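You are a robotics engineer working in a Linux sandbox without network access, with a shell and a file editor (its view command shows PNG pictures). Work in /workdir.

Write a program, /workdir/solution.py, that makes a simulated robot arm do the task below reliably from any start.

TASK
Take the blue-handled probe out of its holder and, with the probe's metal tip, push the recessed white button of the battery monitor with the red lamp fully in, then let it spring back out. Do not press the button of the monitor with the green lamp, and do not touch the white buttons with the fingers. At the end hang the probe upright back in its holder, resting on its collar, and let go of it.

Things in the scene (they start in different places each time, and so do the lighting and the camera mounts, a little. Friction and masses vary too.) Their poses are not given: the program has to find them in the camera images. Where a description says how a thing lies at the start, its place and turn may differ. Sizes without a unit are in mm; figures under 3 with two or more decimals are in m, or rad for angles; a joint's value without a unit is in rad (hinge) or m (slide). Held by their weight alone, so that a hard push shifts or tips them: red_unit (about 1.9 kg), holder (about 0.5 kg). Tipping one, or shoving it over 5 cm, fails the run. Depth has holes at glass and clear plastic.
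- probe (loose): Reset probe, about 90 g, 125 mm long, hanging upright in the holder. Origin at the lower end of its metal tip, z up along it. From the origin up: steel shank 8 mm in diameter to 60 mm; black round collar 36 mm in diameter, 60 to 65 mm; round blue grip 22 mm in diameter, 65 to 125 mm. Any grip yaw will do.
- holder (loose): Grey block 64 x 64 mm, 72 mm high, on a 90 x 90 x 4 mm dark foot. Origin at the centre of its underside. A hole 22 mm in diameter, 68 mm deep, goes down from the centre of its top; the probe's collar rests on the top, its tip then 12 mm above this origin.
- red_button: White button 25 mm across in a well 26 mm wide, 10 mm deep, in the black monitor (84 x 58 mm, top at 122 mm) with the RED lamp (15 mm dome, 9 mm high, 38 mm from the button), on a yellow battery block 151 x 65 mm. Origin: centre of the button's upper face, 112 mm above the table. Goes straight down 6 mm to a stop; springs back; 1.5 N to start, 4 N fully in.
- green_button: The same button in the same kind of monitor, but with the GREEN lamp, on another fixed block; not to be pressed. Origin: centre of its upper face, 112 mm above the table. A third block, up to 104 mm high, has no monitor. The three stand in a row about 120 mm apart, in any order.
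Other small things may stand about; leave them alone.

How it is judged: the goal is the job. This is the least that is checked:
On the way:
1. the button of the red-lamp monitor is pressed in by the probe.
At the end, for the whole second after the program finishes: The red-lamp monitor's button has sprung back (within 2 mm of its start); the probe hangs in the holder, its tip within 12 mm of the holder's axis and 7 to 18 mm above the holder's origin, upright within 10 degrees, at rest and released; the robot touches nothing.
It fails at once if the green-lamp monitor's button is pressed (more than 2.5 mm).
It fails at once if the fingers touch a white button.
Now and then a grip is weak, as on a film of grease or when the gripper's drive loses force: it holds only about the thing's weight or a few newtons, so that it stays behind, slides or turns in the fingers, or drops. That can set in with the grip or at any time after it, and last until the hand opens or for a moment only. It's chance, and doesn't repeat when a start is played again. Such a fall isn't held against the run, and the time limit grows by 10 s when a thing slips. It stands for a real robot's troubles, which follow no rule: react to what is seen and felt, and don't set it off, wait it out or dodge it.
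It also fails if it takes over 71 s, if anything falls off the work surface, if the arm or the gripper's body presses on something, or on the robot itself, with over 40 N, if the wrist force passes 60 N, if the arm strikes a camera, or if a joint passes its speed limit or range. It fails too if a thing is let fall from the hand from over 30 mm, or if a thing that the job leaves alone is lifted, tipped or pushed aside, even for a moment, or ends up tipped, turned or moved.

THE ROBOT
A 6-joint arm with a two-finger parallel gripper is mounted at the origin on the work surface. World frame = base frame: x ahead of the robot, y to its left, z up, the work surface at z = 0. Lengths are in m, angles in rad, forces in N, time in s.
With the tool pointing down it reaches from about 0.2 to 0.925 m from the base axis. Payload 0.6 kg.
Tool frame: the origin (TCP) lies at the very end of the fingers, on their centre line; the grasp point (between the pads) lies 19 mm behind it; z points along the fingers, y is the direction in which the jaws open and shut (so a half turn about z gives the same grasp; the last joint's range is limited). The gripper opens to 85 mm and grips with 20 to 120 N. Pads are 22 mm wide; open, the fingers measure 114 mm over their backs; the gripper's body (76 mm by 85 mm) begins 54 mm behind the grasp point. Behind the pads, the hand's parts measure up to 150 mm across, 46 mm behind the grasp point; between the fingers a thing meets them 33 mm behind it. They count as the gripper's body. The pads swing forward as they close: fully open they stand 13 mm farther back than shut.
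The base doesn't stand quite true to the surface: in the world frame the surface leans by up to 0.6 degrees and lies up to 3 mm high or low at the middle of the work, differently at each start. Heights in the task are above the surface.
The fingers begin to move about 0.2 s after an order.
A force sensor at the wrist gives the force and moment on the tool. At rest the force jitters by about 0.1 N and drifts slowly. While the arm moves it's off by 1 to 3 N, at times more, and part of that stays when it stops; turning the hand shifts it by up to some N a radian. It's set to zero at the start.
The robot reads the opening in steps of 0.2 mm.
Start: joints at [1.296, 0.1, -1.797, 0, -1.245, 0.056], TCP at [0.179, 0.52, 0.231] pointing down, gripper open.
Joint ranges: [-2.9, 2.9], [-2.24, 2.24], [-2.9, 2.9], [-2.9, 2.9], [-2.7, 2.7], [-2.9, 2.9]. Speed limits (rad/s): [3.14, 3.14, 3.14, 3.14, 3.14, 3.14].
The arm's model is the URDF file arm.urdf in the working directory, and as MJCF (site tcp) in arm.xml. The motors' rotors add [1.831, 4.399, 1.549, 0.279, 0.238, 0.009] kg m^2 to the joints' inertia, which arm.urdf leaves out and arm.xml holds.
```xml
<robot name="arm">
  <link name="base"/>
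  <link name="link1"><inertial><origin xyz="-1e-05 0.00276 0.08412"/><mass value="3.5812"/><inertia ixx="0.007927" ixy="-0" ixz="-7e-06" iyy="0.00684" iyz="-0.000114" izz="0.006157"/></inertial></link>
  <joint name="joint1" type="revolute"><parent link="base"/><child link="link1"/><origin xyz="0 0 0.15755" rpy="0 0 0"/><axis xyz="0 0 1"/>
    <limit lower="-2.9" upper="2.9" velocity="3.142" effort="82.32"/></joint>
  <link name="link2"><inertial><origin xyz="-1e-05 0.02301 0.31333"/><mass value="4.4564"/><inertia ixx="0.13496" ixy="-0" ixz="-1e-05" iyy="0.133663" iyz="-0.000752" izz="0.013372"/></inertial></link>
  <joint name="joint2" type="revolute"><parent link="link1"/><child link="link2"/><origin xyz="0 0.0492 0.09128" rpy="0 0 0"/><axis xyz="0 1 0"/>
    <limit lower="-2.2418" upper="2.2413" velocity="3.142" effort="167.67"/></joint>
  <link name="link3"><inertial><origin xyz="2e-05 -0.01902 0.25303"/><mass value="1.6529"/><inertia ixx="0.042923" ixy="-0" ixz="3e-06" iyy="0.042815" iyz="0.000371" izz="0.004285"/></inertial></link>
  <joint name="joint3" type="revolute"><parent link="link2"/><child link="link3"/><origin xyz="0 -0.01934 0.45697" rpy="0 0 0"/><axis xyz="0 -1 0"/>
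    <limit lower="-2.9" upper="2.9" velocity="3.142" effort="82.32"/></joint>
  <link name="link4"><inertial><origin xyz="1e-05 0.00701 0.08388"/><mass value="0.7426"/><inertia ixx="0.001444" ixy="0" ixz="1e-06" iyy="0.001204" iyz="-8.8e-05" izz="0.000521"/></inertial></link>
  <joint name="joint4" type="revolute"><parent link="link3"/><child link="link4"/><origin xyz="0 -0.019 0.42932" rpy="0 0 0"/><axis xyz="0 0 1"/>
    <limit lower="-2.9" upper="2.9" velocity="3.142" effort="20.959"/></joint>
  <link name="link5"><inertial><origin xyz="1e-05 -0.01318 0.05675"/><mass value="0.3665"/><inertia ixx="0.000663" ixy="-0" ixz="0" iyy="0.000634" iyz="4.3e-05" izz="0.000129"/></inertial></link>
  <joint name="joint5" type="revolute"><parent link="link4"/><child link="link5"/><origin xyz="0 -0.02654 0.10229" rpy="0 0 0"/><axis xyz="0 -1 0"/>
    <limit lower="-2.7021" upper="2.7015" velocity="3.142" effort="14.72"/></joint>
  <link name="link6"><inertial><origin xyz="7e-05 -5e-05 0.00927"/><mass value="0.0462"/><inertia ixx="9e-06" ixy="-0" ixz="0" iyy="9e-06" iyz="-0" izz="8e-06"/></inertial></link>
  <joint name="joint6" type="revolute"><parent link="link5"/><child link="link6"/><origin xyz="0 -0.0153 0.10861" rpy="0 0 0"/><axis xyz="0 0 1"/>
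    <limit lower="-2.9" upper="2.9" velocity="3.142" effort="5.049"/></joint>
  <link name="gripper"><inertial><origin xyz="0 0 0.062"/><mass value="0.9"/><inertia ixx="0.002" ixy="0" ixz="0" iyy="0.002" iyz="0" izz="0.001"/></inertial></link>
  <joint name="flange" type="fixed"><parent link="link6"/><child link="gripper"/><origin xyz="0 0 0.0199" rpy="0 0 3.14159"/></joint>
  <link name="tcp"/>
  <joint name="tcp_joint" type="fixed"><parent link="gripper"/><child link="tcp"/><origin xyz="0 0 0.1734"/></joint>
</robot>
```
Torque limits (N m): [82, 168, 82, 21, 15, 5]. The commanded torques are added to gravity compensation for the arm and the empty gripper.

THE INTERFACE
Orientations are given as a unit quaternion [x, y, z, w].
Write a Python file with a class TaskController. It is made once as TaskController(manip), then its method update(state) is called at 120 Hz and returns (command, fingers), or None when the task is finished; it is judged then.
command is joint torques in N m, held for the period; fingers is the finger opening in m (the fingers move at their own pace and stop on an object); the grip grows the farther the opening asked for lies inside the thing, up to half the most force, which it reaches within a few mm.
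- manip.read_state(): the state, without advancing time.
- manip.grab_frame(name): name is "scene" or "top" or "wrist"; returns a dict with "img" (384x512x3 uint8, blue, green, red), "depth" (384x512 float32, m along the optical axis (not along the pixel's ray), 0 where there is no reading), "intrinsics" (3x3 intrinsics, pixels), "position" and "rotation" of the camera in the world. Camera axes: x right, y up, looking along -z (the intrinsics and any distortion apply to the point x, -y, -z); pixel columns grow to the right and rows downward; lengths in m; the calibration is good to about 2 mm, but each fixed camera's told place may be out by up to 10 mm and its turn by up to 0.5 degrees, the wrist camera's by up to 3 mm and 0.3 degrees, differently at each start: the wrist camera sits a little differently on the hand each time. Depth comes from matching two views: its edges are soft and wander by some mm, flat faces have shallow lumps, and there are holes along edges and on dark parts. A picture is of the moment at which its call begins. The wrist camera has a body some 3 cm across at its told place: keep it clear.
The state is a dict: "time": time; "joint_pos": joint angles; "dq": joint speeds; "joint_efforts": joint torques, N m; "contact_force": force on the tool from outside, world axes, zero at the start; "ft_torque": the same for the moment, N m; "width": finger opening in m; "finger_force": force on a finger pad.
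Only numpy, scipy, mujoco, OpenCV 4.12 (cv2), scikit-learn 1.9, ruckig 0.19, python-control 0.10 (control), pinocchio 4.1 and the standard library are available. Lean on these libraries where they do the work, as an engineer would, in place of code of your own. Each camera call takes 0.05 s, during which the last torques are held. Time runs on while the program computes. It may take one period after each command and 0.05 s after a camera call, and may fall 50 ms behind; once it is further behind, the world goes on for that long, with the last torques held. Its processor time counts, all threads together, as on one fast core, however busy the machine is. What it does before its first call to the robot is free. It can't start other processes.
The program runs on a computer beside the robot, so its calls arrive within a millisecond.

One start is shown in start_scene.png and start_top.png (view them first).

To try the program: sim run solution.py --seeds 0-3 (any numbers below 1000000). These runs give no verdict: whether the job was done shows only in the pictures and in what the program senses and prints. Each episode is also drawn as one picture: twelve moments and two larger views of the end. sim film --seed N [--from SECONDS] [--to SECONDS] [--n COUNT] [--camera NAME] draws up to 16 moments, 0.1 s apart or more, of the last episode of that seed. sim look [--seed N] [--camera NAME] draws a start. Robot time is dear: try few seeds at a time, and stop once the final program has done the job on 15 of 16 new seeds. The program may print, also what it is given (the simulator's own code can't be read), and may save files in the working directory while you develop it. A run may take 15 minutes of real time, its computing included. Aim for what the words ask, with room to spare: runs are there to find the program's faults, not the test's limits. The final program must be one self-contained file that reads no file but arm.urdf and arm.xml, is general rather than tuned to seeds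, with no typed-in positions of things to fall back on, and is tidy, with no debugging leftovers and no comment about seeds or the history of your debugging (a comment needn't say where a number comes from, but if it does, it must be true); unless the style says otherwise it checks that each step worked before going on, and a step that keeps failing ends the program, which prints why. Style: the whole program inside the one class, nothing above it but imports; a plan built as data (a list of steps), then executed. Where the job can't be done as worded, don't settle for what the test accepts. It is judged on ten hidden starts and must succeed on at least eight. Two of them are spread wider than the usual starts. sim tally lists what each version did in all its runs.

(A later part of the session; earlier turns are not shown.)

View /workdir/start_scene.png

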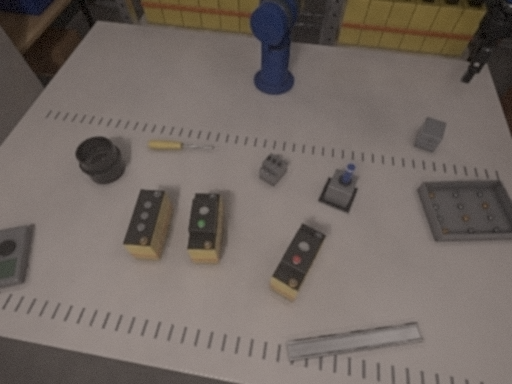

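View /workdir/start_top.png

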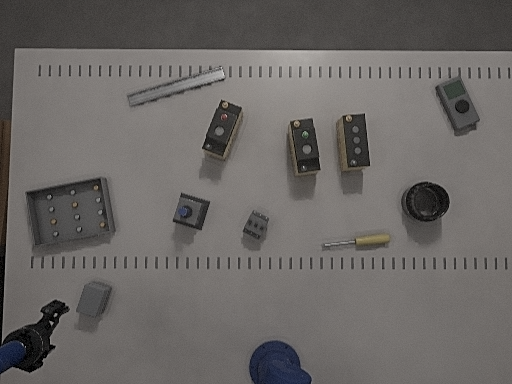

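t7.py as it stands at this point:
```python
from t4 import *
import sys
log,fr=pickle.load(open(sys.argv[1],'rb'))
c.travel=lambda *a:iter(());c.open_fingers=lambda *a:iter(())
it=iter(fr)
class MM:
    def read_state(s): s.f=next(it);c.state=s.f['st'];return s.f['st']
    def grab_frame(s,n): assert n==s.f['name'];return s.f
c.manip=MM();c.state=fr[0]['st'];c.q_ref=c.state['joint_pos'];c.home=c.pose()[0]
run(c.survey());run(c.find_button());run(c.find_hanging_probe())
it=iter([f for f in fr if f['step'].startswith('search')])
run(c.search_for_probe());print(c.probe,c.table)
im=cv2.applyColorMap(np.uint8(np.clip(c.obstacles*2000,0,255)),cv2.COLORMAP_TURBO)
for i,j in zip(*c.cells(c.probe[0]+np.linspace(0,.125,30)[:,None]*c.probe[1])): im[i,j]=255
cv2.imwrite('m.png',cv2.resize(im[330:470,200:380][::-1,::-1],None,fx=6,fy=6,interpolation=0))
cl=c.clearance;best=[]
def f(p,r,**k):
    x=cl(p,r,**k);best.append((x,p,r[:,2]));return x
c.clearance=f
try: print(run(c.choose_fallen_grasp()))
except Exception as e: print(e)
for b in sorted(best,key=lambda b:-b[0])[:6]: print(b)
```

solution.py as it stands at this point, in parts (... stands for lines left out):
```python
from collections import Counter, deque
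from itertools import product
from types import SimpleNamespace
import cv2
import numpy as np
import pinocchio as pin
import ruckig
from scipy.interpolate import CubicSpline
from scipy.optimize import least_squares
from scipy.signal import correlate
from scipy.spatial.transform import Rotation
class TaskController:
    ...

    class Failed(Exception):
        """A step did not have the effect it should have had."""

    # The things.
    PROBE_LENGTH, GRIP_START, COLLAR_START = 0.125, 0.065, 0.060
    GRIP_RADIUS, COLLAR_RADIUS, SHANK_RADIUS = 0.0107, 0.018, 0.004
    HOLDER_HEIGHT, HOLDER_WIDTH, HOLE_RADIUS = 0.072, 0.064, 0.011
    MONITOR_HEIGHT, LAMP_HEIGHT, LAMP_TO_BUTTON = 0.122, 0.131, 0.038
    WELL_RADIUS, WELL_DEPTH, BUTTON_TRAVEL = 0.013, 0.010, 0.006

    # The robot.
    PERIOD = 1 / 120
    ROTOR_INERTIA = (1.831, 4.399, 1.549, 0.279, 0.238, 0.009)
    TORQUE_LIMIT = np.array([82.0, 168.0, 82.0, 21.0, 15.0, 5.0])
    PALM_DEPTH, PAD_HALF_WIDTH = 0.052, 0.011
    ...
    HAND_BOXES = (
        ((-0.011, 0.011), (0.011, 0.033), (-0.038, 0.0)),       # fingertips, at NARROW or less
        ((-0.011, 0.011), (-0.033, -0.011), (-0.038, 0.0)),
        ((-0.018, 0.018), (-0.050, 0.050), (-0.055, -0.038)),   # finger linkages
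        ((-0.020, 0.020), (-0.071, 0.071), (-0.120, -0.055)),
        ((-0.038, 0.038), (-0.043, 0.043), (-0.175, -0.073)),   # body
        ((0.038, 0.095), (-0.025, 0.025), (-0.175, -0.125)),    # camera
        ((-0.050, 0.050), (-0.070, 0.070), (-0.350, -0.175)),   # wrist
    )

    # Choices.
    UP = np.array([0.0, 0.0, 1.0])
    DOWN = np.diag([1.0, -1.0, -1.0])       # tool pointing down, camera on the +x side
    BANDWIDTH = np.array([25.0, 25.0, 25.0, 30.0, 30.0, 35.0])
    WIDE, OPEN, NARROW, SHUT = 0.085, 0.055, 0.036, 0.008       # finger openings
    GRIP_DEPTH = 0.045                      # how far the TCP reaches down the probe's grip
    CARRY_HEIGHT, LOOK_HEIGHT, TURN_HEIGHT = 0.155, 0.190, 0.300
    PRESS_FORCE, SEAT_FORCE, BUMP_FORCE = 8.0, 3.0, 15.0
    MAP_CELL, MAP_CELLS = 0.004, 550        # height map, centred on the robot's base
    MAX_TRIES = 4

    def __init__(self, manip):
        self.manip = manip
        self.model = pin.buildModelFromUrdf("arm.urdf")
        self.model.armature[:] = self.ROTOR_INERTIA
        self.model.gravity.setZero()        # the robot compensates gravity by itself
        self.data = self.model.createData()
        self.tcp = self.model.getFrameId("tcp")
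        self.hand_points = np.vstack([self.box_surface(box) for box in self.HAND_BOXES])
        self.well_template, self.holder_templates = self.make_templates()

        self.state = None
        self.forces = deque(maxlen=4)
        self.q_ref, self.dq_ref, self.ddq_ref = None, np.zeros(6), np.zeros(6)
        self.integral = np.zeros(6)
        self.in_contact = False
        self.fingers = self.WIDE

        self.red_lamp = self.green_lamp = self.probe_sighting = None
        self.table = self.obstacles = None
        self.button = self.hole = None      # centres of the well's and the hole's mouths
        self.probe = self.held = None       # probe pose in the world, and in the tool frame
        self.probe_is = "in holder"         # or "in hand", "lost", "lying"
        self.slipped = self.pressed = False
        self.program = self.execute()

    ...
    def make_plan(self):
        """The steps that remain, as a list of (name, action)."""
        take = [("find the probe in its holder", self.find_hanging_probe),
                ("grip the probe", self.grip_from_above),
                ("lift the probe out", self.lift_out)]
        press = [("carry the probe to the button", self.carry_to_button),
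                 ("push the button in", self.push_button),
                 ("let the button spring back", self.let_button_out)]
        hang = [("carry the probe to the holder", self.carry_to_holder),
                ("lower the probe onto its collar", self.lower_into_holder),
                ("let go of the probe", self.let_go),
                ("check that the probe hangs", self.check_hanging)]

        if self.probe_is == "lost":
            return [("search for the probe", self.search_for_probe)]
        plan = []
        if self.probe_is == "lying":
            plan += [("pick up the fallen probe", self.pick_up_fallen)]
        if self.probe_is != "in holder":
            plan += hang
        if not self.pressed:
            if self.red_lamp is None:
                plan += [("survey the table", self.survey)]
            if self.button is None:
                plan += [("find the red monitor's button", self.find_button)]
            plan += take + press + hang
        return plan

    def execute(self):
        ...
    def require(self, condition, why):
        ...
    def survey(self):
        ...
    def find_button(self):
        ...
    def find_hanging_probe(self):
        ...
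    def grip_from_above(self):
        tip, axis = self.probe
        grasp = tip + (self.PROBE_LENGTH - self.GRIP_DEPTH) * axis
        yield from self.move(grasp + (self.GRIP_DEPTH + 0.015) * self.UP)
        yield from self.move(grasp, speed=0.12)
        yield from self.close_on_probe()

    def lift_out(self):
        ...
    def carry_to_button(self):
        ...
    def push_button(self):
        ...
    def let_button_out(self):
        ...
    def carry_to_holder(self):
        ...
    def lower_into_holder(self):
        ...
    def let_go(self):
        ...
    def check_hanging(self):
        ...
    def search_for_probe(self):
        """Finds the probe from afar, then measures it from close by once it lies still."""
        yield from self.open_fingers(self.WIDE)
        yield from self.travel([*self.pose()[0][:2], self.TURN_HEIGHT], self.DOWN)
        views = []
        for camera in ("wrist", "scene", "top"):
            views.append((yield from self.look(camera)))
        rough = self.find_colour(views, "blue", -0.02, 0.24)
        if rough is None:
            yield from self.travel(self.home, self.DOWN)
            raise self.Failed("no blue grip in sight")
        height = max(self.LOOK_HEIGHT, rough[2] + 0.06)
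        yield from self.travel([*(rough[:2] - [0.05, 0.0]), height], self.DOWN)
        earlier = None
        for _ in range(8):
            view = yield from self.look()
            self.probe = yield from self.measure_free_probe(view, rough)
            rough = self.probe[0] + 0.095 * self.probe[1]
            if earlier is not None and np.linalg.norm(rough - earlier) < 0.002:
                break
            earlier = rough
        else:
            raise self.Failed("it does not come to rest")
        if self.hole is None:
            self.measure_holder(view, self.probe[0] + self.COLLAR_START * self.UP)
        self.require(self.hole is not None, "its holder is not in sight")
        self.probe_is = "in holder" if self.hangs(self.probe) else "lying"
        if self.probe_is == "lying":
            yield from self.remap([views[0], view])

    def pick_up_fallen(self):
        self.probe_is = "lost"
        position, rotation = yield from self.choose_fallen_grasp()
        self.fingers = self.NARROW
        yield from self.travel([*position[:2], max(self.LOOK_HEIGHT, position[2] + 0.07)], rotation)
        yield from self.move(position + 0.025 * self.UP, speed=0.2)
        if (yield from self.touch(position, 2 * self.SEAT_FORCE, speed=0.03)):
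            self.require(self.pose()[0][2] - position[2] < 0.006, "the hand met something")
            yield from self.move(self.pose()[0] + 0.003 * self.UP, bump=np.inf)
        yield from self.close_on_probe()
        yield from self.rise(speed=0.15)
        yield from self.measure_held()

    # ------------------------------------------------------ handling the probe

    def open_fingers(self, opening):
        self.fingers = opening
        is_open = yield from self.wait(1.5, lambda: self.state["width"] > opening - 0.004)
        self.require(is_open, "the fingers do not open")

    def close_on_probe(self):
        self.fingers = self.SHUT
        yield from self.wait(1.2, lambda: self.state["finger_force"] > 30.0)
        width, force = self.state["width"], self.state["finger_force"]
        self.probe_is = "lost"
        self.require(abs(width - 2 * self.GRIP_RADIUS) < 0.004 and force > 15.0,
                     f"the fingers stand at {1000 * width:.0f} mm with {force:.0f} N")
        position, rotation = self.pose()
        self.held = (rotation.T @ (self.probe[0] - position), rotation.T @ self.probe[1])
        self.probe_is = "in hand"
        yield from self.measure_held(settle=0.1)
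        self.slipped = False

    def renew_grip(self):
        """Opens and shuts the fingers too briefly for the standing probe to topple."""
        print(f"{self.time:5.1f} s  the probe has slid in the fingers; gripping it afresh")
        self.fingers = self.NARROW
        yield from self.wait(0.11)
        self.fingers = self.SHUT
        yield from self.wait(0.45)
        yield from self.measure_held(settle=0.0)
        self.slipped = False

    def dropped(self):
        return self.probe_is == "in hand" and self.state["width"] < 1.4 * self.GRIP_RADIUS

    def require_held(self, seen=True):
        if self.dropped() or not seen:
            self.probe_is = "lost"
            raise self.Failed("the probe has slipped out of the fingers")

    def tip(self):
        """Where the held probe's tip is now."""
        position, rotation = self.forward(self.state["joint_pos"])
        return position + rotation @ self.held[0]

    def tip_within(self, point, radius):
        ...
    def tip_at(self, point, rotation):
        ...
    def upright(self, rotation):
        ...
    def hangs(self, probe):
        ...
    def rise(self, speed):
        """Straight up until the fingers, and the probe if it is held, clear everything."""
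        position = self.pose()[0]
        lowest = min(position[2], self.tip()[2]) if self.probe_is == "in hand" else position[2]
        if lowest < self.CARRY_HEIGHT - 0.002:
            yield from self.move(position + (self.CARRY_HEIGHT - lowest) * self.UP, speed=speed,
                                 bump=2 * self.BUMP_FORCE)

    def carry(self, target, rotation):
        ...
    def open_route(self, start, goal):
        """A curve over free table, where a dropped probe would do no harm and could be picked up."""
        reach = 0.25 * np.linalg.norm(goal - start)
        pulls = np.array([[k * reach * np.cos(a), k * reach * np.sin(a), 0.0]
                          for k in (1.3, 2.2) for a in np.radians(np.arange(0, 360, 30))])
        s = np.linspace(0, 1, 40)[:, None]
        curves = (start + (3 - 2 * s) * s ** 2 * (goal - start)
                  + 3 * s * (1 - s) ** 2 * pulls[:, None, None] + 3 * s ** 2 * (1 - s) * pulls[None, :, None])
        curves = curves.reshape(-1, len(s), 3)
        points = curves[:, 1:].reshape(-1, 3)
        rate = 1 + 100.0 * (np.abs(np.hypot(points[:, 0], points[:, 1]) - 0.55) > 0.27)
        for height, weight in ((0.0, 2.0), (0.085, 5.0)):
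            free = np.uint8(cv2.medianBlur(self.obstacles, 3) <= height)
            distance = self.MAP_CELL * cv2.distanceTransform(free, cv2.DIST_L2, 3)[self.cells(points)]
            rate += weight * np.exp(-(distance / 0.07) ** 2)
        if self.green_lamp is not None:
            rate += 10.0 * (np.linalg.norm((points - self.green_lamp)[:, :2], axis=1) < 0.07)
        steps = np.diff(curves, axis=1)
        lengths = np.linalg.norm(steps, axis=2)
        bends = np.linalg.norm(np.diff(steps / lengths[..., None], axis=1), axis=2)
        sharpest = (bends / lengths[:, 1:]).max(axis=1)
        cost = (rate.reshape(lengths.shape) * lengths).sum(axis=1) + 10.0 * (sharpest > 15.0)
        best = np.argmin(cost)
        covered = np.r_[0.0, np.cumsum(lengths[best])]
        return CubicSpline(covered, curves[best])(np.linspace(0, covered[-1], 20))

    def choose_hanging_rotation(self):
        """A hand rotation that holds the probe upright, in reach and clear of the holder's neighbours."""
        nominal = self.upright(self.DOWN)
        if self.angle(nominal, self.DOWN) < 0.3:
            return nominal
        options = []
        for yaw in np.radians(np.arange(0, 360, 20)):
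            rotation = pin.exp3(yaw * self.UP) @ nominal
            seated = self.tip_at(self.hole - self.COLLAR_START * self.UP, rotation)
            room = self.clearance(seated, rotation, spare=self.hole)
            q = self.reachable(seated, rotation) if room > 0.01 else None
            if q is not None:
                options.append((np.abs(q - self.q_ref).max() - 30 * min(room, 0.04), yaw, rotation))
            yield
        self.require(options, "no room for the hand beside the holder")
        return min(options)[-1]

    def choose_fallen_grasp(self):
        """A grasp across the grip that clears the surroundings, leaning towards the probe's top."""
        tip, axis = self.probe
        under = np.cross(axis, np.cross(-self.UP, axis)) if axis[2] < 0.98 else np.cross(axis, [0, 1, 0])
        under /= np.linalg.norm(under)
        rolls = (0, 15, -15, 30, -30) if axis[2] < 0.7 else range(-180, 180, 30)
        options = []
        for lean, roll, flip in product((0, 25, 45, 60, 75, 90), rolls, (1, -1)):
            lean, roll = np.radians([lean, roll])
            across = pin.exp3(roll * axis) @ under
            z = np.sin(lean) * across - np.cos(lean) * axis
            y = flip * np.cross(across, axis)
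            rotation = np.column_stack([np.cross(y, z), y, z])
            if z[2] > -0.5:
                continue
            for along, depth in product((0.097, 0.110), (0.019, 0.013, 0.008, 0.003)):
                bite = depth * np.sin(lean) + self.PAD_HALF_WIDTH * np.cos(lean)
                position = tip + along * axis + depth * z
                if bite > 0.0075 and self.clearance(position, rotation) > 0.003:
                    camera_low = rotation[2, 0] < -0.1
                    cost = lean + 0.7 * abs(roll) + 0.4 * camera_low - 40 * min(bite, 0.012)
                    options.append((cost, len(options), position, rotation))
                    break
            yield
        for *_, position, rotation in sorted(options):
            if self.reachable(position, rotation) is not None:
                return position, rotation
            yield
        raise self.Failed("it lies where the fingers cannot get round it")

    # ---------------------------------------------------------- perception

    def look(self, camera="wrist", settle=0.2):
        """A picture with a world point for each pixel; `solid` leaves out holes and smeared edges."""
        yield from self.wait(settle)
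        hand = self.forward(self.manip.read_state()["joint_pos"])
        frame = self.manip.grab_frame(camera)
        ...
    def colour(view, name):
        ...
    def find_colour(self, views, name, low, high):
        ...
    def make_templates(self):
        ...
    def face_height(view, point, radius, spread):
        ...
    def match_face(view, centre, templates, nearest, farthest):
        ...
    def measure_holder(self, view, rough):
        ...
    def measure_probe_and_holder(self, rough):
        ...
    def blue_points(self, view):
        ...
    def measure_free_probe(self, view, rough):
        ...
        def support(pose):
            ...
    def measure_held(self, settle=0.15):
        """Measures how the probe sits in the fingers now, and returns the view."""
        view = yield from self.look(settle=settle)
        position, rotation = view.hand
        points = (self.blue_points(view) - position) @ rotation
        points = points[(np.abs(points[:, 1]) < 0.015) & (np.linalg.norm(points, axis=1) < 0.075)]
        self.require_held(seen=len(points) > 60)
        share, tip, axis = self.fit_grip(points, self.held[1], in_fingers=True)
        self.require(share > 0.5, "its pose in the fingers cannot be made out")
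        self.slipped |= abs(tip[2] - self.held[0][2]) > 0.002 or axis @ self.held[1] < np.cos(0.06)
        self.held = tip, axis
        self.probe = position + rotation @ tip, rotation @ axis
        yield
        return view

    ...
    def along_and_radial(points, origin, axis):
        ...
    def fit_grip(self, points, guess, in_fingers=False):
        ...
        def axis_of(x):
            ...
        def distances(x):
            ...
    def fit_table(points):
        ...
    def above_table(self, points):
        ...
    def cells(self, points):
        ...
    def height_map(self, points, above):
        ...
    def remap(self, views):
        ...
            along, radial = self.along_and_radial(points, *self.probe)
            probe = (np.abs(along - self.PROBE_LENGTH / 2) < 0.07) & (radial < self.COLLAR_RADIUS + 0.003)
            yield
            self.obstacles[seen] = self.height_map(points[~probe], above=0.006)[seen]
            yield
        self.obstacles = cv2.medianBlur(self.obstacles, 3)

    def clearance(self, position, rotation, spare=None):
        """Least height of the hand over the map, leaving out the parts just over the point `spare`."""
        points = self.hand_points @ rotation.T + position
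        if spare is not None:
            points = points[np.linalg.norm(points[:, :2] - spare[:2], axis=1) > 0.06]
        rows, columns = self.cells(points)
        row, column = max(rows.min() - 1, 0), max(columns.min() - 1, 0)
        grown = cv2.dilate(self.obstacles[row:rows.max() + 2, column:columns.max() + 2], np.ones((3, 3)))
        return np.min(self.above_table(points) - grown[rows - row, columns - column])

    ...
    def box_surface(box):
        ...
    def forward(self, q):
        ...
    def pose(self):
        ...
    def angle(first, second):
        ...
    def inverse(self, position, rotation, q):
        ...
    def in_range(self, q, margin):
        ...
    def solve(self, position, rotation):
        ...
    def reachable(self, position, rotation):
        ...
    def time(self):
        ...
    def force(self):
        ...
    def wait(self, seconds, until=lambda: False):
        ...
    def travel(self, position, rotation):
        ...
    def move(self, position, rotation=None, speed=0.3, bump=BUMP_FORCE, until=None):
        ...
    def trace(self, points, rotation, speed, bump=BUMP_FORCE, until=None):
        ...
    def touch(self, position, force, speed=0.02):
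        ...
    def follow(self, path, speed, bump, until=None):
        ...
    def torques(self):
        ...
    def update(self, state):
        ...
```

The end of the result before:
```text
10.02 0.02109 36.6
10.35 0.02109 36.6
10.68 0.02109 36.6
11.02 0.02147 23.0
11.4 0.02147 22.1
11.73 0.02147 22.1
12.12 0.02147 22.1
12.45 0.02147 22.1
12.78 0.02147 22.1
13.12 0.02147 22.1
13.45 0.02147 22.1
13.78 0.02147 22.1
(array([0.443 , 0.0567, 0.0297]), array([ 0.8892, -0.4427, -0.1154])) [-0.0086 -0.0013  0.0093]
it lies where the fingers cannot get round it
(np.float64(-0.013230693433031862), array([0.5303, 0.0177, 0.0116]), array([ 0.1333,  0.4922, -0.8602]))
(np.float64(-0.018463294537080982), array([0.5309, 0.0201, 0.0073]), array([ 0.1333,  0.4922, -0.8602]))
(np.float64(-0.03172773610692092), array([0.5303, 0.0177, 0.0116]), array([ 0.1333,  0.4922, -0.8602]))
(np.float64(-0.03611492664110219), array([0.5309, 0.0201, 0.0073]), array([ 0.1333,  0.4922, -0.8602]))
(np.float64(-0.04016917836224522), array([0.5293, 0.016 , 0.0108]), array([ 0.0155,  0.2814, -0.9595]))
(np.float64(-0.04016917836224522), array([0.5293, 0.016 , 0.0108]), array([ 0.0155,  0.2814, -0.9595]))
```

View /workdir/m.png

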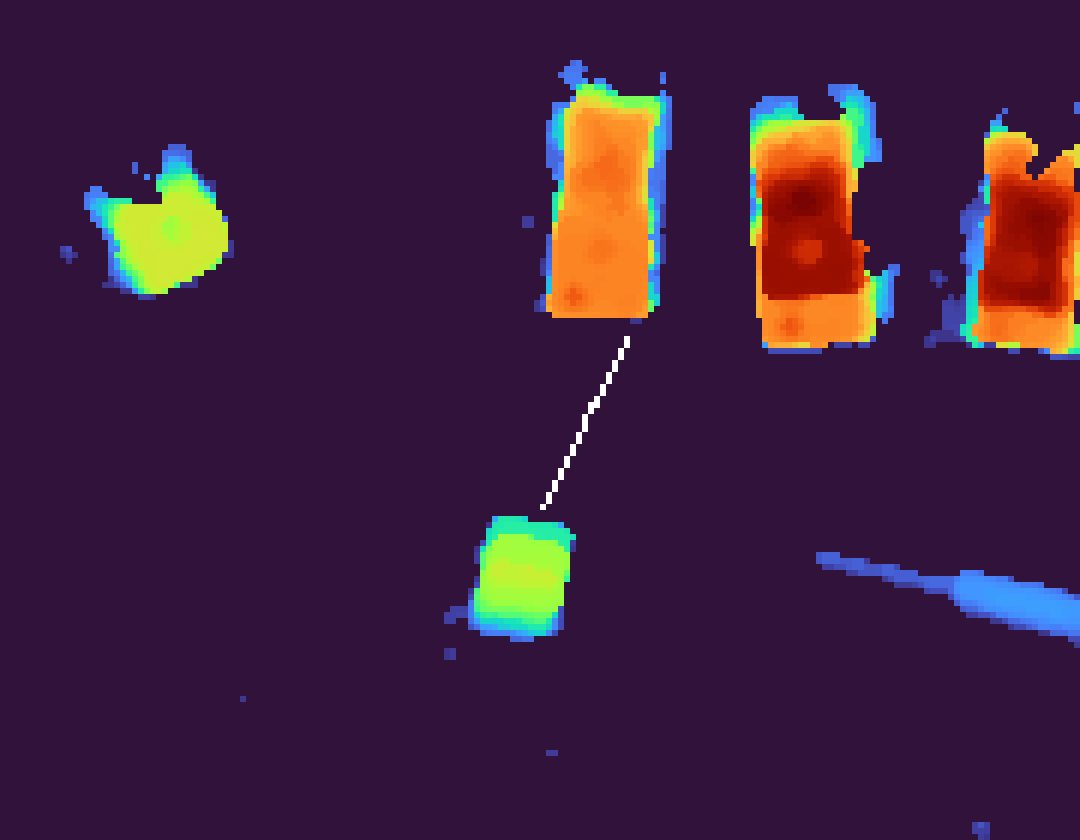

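```bash
cd /workdir; python - <<'E'
import pickle
log,fr=pickle.load(open('data/run_1799220208.583.pkl','rb'))
print([(round(l['time'],2),l['width'],round(l['finger_force'],1)) for l in log[::12] if 6.1<l['time']<8.5])
s=open('solution.py').read()
def rep(a,b):
    global s
    assert s.count(a)==1,(s.count(a),a)
    s=s.replace(a,b)
def between(a,b,new):
    global s
    i=s.index(a);j=s.index(b,i);s=s[:i]+new+s[j:]
rep('''# or "in hand", "lost", "lying"''','''# or "in hand", "held askew", "lost", "lying"
        self.grip_width = 0.0''')
between('''        if self.probe_is == "lost":
            return [''','''        if not self.pressed:''','''        if self.probe_is == "lost":
            return [("search for the probe", self.search_for_probe)]
        if self.probe_is == "lying":
            return [("pick up the fallen probe", self.pick_up_fallen)]
        if self.probe_is == "held askew":
            return [("lay the probe on free table", self.lay_down)]
        plan = list(hang) if self.probe_is == "in hand" else []
''')
rep('''        yield from self.close_on_probe()

    def lift_out''','''        yield from self.close_on_probe(self.GRIP_RADIUS)
        self.probe_is = "in hand"
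        yield from self.measure_held(settle=0.1)
        self.slipped = False

    def lift_out''')
rep('''        yield from self.open_fingers(self.WIDE)
''','''        yield from self.open_fingers(max(self.NARROW, min(self.state["width"] + 0.01, self.OPEN)))
        yield from self.rise(speed=0.2)
        self.fingers = self.WIDE
''')
between("    def pick_up_fallen","    # ------------------------------------------------------ handling",'''    def pick_up_fallen(self):
        """Takes it so that it can be hung up or, where there is no room for that, in any way."""
        self.probe_is = "lost"
        for_hanging = yield from self.choose_grasp((0.097, 0.110), (0, 25, 45, 60, 75, 90))
        grasp = for_hanging or (yield from self.choose_grasp((0.090, 0.110, 0.035, 0.012),
                                                             (45, 60, 75, 90, 105, 120, 135)))
        self.require(grasp, "it lies where the fingers cannot get round it")
        position, rotation, radius = grasp
        self.fingers = self.NARROW
        yield from self.travel([*position[:2], max(self.LOOK_HEIGHT, position[2] + 0.07)], rotation)
        yield from self.move(position + 0.025 * self.UP, speed=0.2)
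        if (yield from self.touch(position, 2 * self.SEAT_FORCE, speed=0.03)):
            self.require(self.pose()[0][2] - position[2] < 0.006, "the hand met something")
            yield from self.move(self.pose()[0] + 0.003 * self.UP)
        yield from self.close_on_probe(radius)
        self.probe_is = "in hand" if for_hanging else "held askew"
        yield from self.rise(speed=0.2)
        if for_hanging:
            yield from self.measure_held()

    def lay_down(self):
        """Lays the probe flat on the nearest wide patch of free table."""
        yield from self.rise(speed=0.2)
        start, rotation = self.pose()
        heading = (rotation @ self.held[1])[:2]
        lying = np.r_[heading / np.linalg.norm(heading), -self.LYING_SLOPE]
        rotation = pin.Quaternion.FromTwoVectors(rotation @ self.held[1], lying).matrix() @ rotation
        spots = np.array([[r * np.cos(a), r * np.sin(a), 0.0]
                          for r in np.arange(0.34, 0.72, 0.03) for a in np.arange(-1.0, 1.0, 0.06)])
        room = np.minimum(self.free_distance(0.0)[self.cells(spots)], 0.14)
        for spot in spots[np.argsort(np.linalg.norm(spots - start, axis=1) - 8 * room)[:40]]:
            spot[2] = self.table @ [*spot[:2], 1.0] + self.COLLAR_RADIUS
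            position = spot - rotation @ (self.held[0] + self.GRIP_START * self.held[1])
            if self.clearance(position + 0.02 * self.UP, rotation) > 0.01 \\
                    and self.reachable(position, rotation) is not None:
                break
            yield
        else:
            raise self.Failed("no free patch of table is in reach")
        yield from self.travel([*position[:2], max(start[2], self.LOOK_HEIGHT)], rotation)
        yield from self.move(position + 0.018 * self.UP, speed=0.2)
        landed = yield from self.touch(position - 0.012 * self.UP, self.SEAT_FORCE)
        self.require(landed, "the table was not felt")
        self.probe_is = "lost"
        yield from self.open_fingers(self.NARROW)

''')
between("    def close_on_probe","    def renew_grip",'''    def close_on_probe(self, radius):
        """Closes on the part of the probe that has this radius."""
        self.probe_is = "lost"      # until the grip is known to be good
        self.fingers = self.SHUT
        yield from self.wait(1.2, lambda: self.state["finger_force"] > 15.0)
        yield from self.wait(0.05)
        self.grip_width, force = self.state["width"], self.state["finger_force"]
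        self.require(abs(self.grip_width - 2 * radius) < 0.004 and force > 15.0,
                     f"the fingers stand at {1000 * self.grip_width:.0f} mm with {force:.0f} N")
        position, rotation = self.pose()
        self.held = rotation.T @ (self.probe[0] - position), rotation.T @ self.probe[1]

''')
between("    def dropped","    def tip(self)",'''    def holding(self):
        return self.probe_is in ("in hand", "held askew")

    def dropped(self):
        return self.holding() and self.state["width"] < 0.6 * self.grip_width

    def require_held(self):
        if self.dropped():
            self.probe_is = "lost"
            raise self.Failed("the probe has slipped out of the fingers")

''')
rep("""        self.require_held(seen=len(points) > 60)
""","""        if len(points) < 60:
            yield from self.wait(0.3, self.dropped)
        self.require_held()
        self.require(len(points) >= 60, "it is not seen between the fingers")
""")
rep('''        lowest = min(position[2], self.tip()[2]) if self.probe_is == "in hand" else position[2]
''','''        lowest = min(position[2], self.tip()[2]) if self.holding() else position[2]
''')
rep("0.036, 0.008 ","0.036, 0.0   ")
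rep("    HOLDER_HEIGHT, HOLDER_W","    LYING_SLOPE = (COLLAR_RADIUS - GRIP_RADIUS) / (PROBE_LENGTH - GRIP_START)\n    HOLDER_HEIGHT, HOLDER_W")
rep('''        self.require(options, "no room for the hand beside the holder")
''','''        if not options:
            self.probe_is = "held askew"
            raise self.Failed("held like this, the hand has no room beside the holder")
''')
between("    def choose_fallen_grasp","    # ---------------------------------------------------------- perception",'''    def choose_grasp(self, stations, leans):
        """The best (position, rotation, radius gripped) that clears the surroundings, or None.

        Stations are distances from the tip; a lean is the angle between hand and probe in degrees.
        """
        tip, axis = self.probe
        under = np.cross(axis, np.cross(-self.UP, axis) if axis[2] < 0.98 else [0, 1, 0])
        under /= np.linalg.norm(under)
        rolls = (0, 15, -15, 30, -30) if axis[2] < 0.7 else range(-180, 180, 30)
        options = []
        for lean, roll, flip in product(np.radians(leans), np.radians(rolls), (1, -1)):
            across = pin.exp3(roll * axis) @ under
            z = np.sin(lean) * across - np.cos(lean) * axis
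            y = flip * np.cross(across, axis)
            rotation = np.column_stack([np.cross(y, z), y, z])
            if z[2] > -0.5:
                continue
            for along, depth in product(stations, (0.018, 0.011, 0.005, 0.0)):
                bite = depth * np.sin(lean) + self.PAD_HALF_WIDTH * abs(np.cos(lean))
                position = tip + along * axis + depth * z
                if bite > 0.0045 and self.clearance(position, rotation) > 0.003:
                    camera_low = rotation[2, 0] < -0.1
                    cost = (abs(lean - np.median(leans) + 0.2) + 0.7 * abs(roll) + 0.4 * camera_low
                            + 10 * abs(along - stations[0]) - 100 * min(bite, 0.012))
                    radius = self.GRIP_RADIUS if along > self.GRIP_START else self.SHANK_RADIUS
                    options.append((cost, len(options), position, rotation, radius))
                    break
            yield
        for _, _, position, rotation, radius in sorted(options):
            if self.reachable(position, rotation) is not None:
                return position, rotation, radius
            yield
        return None

''')
rep('''            free = np.uint8(cv2.medianBlur(self.obstacles, 3) <= height)
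            distance = self.MAP_CELL * cv2.distanceTransform(free, cv2.DIST_L2, 3)[self.cells(points)]
            rate += weight * np.exp(-(distance / 0.07) ** 2)
''','''            rate += weight * np.exp(-(self.free_distance(height)[self.cells(points)] / 0.07) ** 2)
''')
rep('''    def clearance(self''','''    def free_distance(self, height):
        """For each cell, the distance to the nearest thing taller than `height`."""
        free = np.uint8(cv2.medianBlur(self.obstacles, 5) <= height)
        return self.MAP_CELL * cv2.distanceTransform(free, cv2.DIST_L2, 3)

    def clearance(self''')
open('solution.py','w').write(s)
E
sed -i 's/c.choose_fallen_grasp()/c.choose_grasp((0.090, 0.110, 0.035, 0.012),(45, 60, 75, 90, 105, 120, 135))/; s/^c.travel=/c.rise=lambda **a:iter(());c.travel=/' t7.py; python t7.py data/run_1799220180.566.pkl && . inj.sh && inj "carry the probe to the button" 0.35 4
```

```text
[(6.2, 0.05491, 0.0), (6.3, 0.046740000000000004, 0.0), (6.4, 0.03173, 0.0), (6.5, 0.020710000000000003, 58.9), (6.65, 0.020710000000000003, 58.8), (6.75, 0.020710000000000003, 58.6), (6.85, 0.020710000000000003, 58.6), (6.95, 0.02109, 39.4), (7.05, 0.02109, 36.7), (7.15, 0.02109, 36.6), (7.25, 0.02109, 36.6), (7.35, 0.02109, 36.6), (7.45, 0.02109, 36.6), (7.55, 0.02109, 36.6), (7.65, 0.02109, 36.6), (7.75, 0.02109, 36.6), (7.9, 0.02109, 36.6), (8.0, 0.02109, 36.6), (8.1, 0.02109, 36.6), (8.2, 0.02109, 36.6), (8.3, 0.02109, 36.6), (8.4, 0.02109, 36.6)]
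(array([0.443 , 0.0567, 0.0297]), array([ 0.8892, -0.4427, -0.1154])) [-0.0086 -0.0013  0.0093]
(array([0.5258, 0.0155, 0.0153]), array([[ 0.7018, -0.4457,  0.5557],
       [-0.3494, -0.8952, -0.2766],
       [ 0.6208,  0.    , -0.784 ]]), 0.0107)
(np.float64(0.008191729844705967), array([0.4729, 0.0418, 0.0147]), array([-0.1033,  0.0514, -0.9933]))
(np.float64(0.008191729844705967), array([0.4729, 0.0418, 0.0147]), array([-0.1033,  0.0514, -0.9933]))
(np.float64(0.008019522454296824), array([0.4536, 0.0514, 0.0283]), array([-0.4312,  0.465 , -0.7732]))
(np.float64(0.007768750793406554), array([0.4755, 0.0405, 0.0147]), array([ 0.1303, -0.0649, -0.9893]))
(np.float64(0.007768750793406554), array([0.4755, 0.0405, 0.0147]), array([ 0.1303, -0.0649, -0.9893]))
(np.float64(0.006938444444244185), array([0.4536, 0.0514, 0.0283]), array([-0.5341,  0.2659, -0.8025]))
seed 4: ran (64.17 s, 0.53 s of it while the program computed)
  peaks (forces smoothed over 0.04 s; joint_speed as a share of its limit): {'wrist_N': 9.5, 'joint_speed': 0.48}
  printed:
      [ 0.13] survey the table: F=[ 0. -0.  0.] held=None tip=None hole=None btn=None
         match 0.93
      [ 3.67] find the red monitor's button: F=[0.6 2.4 0.1] held=None tip=None hole=None btn=[609.0, -266.2, 125.8]
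         match 0.6
      [ 5.57] find the probe in its holder: F=[0.4 2.1 0.2] held=None tip=[632.0, 304.2, 14.8] hole=[628.7, 307.3, 75.1] btn=[609.0, -266.2, 125.8]
      [ 7.43] grip the probe: F=[0.5 2.7 3.8] held=[[-0.2, -0.0, 80.5], [0.8, -0.0, -1000.0]] tip=[632.7, 306.8, 14.3] hole=[628.7, 307.3, 75.1] btn=[609.0, -266.2, 125.8]
      [ 8.62] lift the probe out: F=[ 0.1  2.3 -0.8] held=[[-0.2, -0.0, 80.6], [1.5, -0.0, -1000.0]] tip=[632.6, 306.8, 154.9] hole=[628.7, 307.3, 75.1] btn=[609.0, -266.2, 125.8]
      9.7 s  could not carry the probe to the button: the probe has slipped out of the fingers
      [12.83] search for the probe: F=[0.3 2.3 0. ] held=[[-0.2, -0.0, 80.6], [1.5, -0.0, -1000.0]] tip=[448.7, 56.5, 30.3] hole=[628.7, 307.3, 75.1] btn=[609.0, -266.2, 125.8]
      [20.18] pick up the fallen probe: F=[ 0.5  2.9 -1.8] held=[[-63.6, -0.0, -68.6], [707.1, -0.0, 707.1]] tip=[448.7, 56.5, 30.3] hole=[628.7, 307.3, 75.1] btn=[609.0, -266.2, 125.8]
      [23.55] lay the probe on free table: F=[ 0.2  2.8 -0.9] held=[[-63.6, -0.0, -68.6], [707.1, -0.0, 707.1]] tip=[448.7, 56.5, 30.3] hole=[628.7, 307.3, 75.1] btn=[609.0, -266.2, 125.8]
      [28.98] search for the probe: F=[0.1 1.9 0.2] held=[[-63.6, -0.0, -68.6], [707.1, -0.0, 707.1]] tip=[400.7, 281.6, 30.0] hole=[628.7, 307.3, 75.1] btn=[609.0, -266.2, 125.8]
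      [36.73] pick up the fallen probe: F=[ 2.7 -0.9 -1.4] held=[[95.4, -0.0, 21.7], [-964.8, 0.0, -262.8]] tip=[398.8, 282.6, 170.6] hole=[628.7, 307.3, 75.1] btn=[609.0, -266.2, 125.8]
      [39.89] carry the probe to the holder: F=[ 0.5  1.1 -0.1] held=[[95.4, -0.0, 22.2], [-963.3, 0.0, -268.4]] tip=[629.0, 307.0, 154.9] hole=[628.7, 307.3, 75.1] btn=[609.0, -266.2, 125.8]
      [42.69] lower the probe onto its collar: F=[0.2 1.  1.9] held=[[96.1, -0.1, 22.0], [-964.4, 0.0, -264.3]] tip=[628.6, 307.5, 10.5] hole=[628.7, 307.3, 75.1] btn=[609.0, -266.2, 125.8]
      [43.67] let go of the probe: F=[0.2 1.  0.8] held=[[96.1, -0.1, 22.0], [-964.4, 0.0, -264.3]] tip=[628.6, 307.5, 10.5] hole=[628.7, 307.3, 75.1] btn=[609.0, -266.2, 125.8]
         match 0.59
      [47.38] check that the probe hangs: F=[ 0.1  1.8 -0.1] held=[[96.1, -0.1, 22.0], [-964.4, 0.0, -264.3]] tip=[631.6, 306.0, 14.8] hole=[629.0, 307.3, 75.1] btn=[609.0, -266.2, 125.8]
         match 0.59
      [47.76] find the probe in its holder: F=[ 0.4  1.7 -0.1] held=[[96.1, -0.1, 22.0], [-964.4, 0.0, -264.3]] tip=[631.0, 308.1, 14.8] hole=[628.9, 307.1, 75.1] btn=[609.0, -266.2, 125.8]
      [49.62] grip the probe: F=[0.5 2.6 3.6] held=[[-0.2, 0.1, 80.6], [4.7, -0.0, -1000.0]] tip=[629.7, 307.6, 14.3] hole=[628.9, 307.1, 75.1] btn=[609.0, -266.2, 125.8]
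      [50.81] lift the probe out: F=[ 0.4  2.  -1. ] held=[[-0.1, -0.1, 80.7], [3.5, 0.0, -1000.0]] tip=[629.7, 307.7, 154.9] hole=[628.9, 307.1, 75.1] btn=[609.0, -266.2, 125.8]
      [53.14] carry the probe to the button: F=[ 0.1  2.2 -0.9] held=[[-0.3, -0.0, 80.6], [4.8, -0.0, -1000.0]] tip=[608.8, -266.4, 155.1] hole=[628.9, 307.1, 75.1] btn=[609.0, -266.2, 125.8]
     54.6 s  button at its stop; the tip is -0.7 mm from where it should be
      [54.60] push the button in: F=[-0.9  3.1  9.2] held=[[-0.5, -0.0, 80.7], [7.0, -0.0, -1000.0]] tip=[609.0, -266.3, 109.1] hole=[628.9, 307.1, 75.1] btn=[609.0, -266.2, 125.8]
      [55.35] let the button spring back: F=[ 0.4  2.1 -1. ] held=[[-0.5, -0.1, 80.6], [7.3, -0.0, -1000.0]] tip=[608.8, -266.2, 154.0] hole=[628.9, 307.1, 75.1] btn=[609.0, -266.2, 125.8]
         match 0.68
      [57.68] carry the probe to the holder: F=[ 0.3  2.2 -1. ] held=[[-0.1, 0.1, 80.7], [3.2, -0.0, -1000.0]] tip=[629.3, 307.0, 155.0] hole=[630.4, 306.6, 75.1] btn=[609.0, -266.2, 125.8]
      [60.33] lower the probe onto its collar: F=[-0.2  1.9  4. ] held=[[-0.6, 0.0, 80.8], [8.4, -0.0, -1000.0]] tip=[630.0, 306.8, 14.1] hole=[630.4, 306.6, 75.1] btn=[609.0, -266.2, 125.8]
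      [61.30] let go of the probe: F=[ 0.4  2.3 -0. ] held=[[-0.6, 0.0, 80.8], [8.4, -0.0, -1000.0]] tip=[630.0, 306.8, 14.1] hole=[630.4, 306.6, 75.1] btn=[609.0, -266.2, 125.8]
         match 0.57
      [62.38] check that the probe hangs: F=[ 0.1  2.2 -0.1] held=[[-0.6, 0.0, 80.8], [8.4, -0.0, -1000.0]] tip=[629.9, 304.8, 14.8] hole=[628.9, 306.7, 75.1] btn=[609.0, -266.2, 125.8]
     62.4 s  done: the button was pressed and the probe hangs in its holder
    data/run_1799220380.079.pkl
seed 4 drawn, picture: /workdir/pics/film_13_4.png
1 run
```

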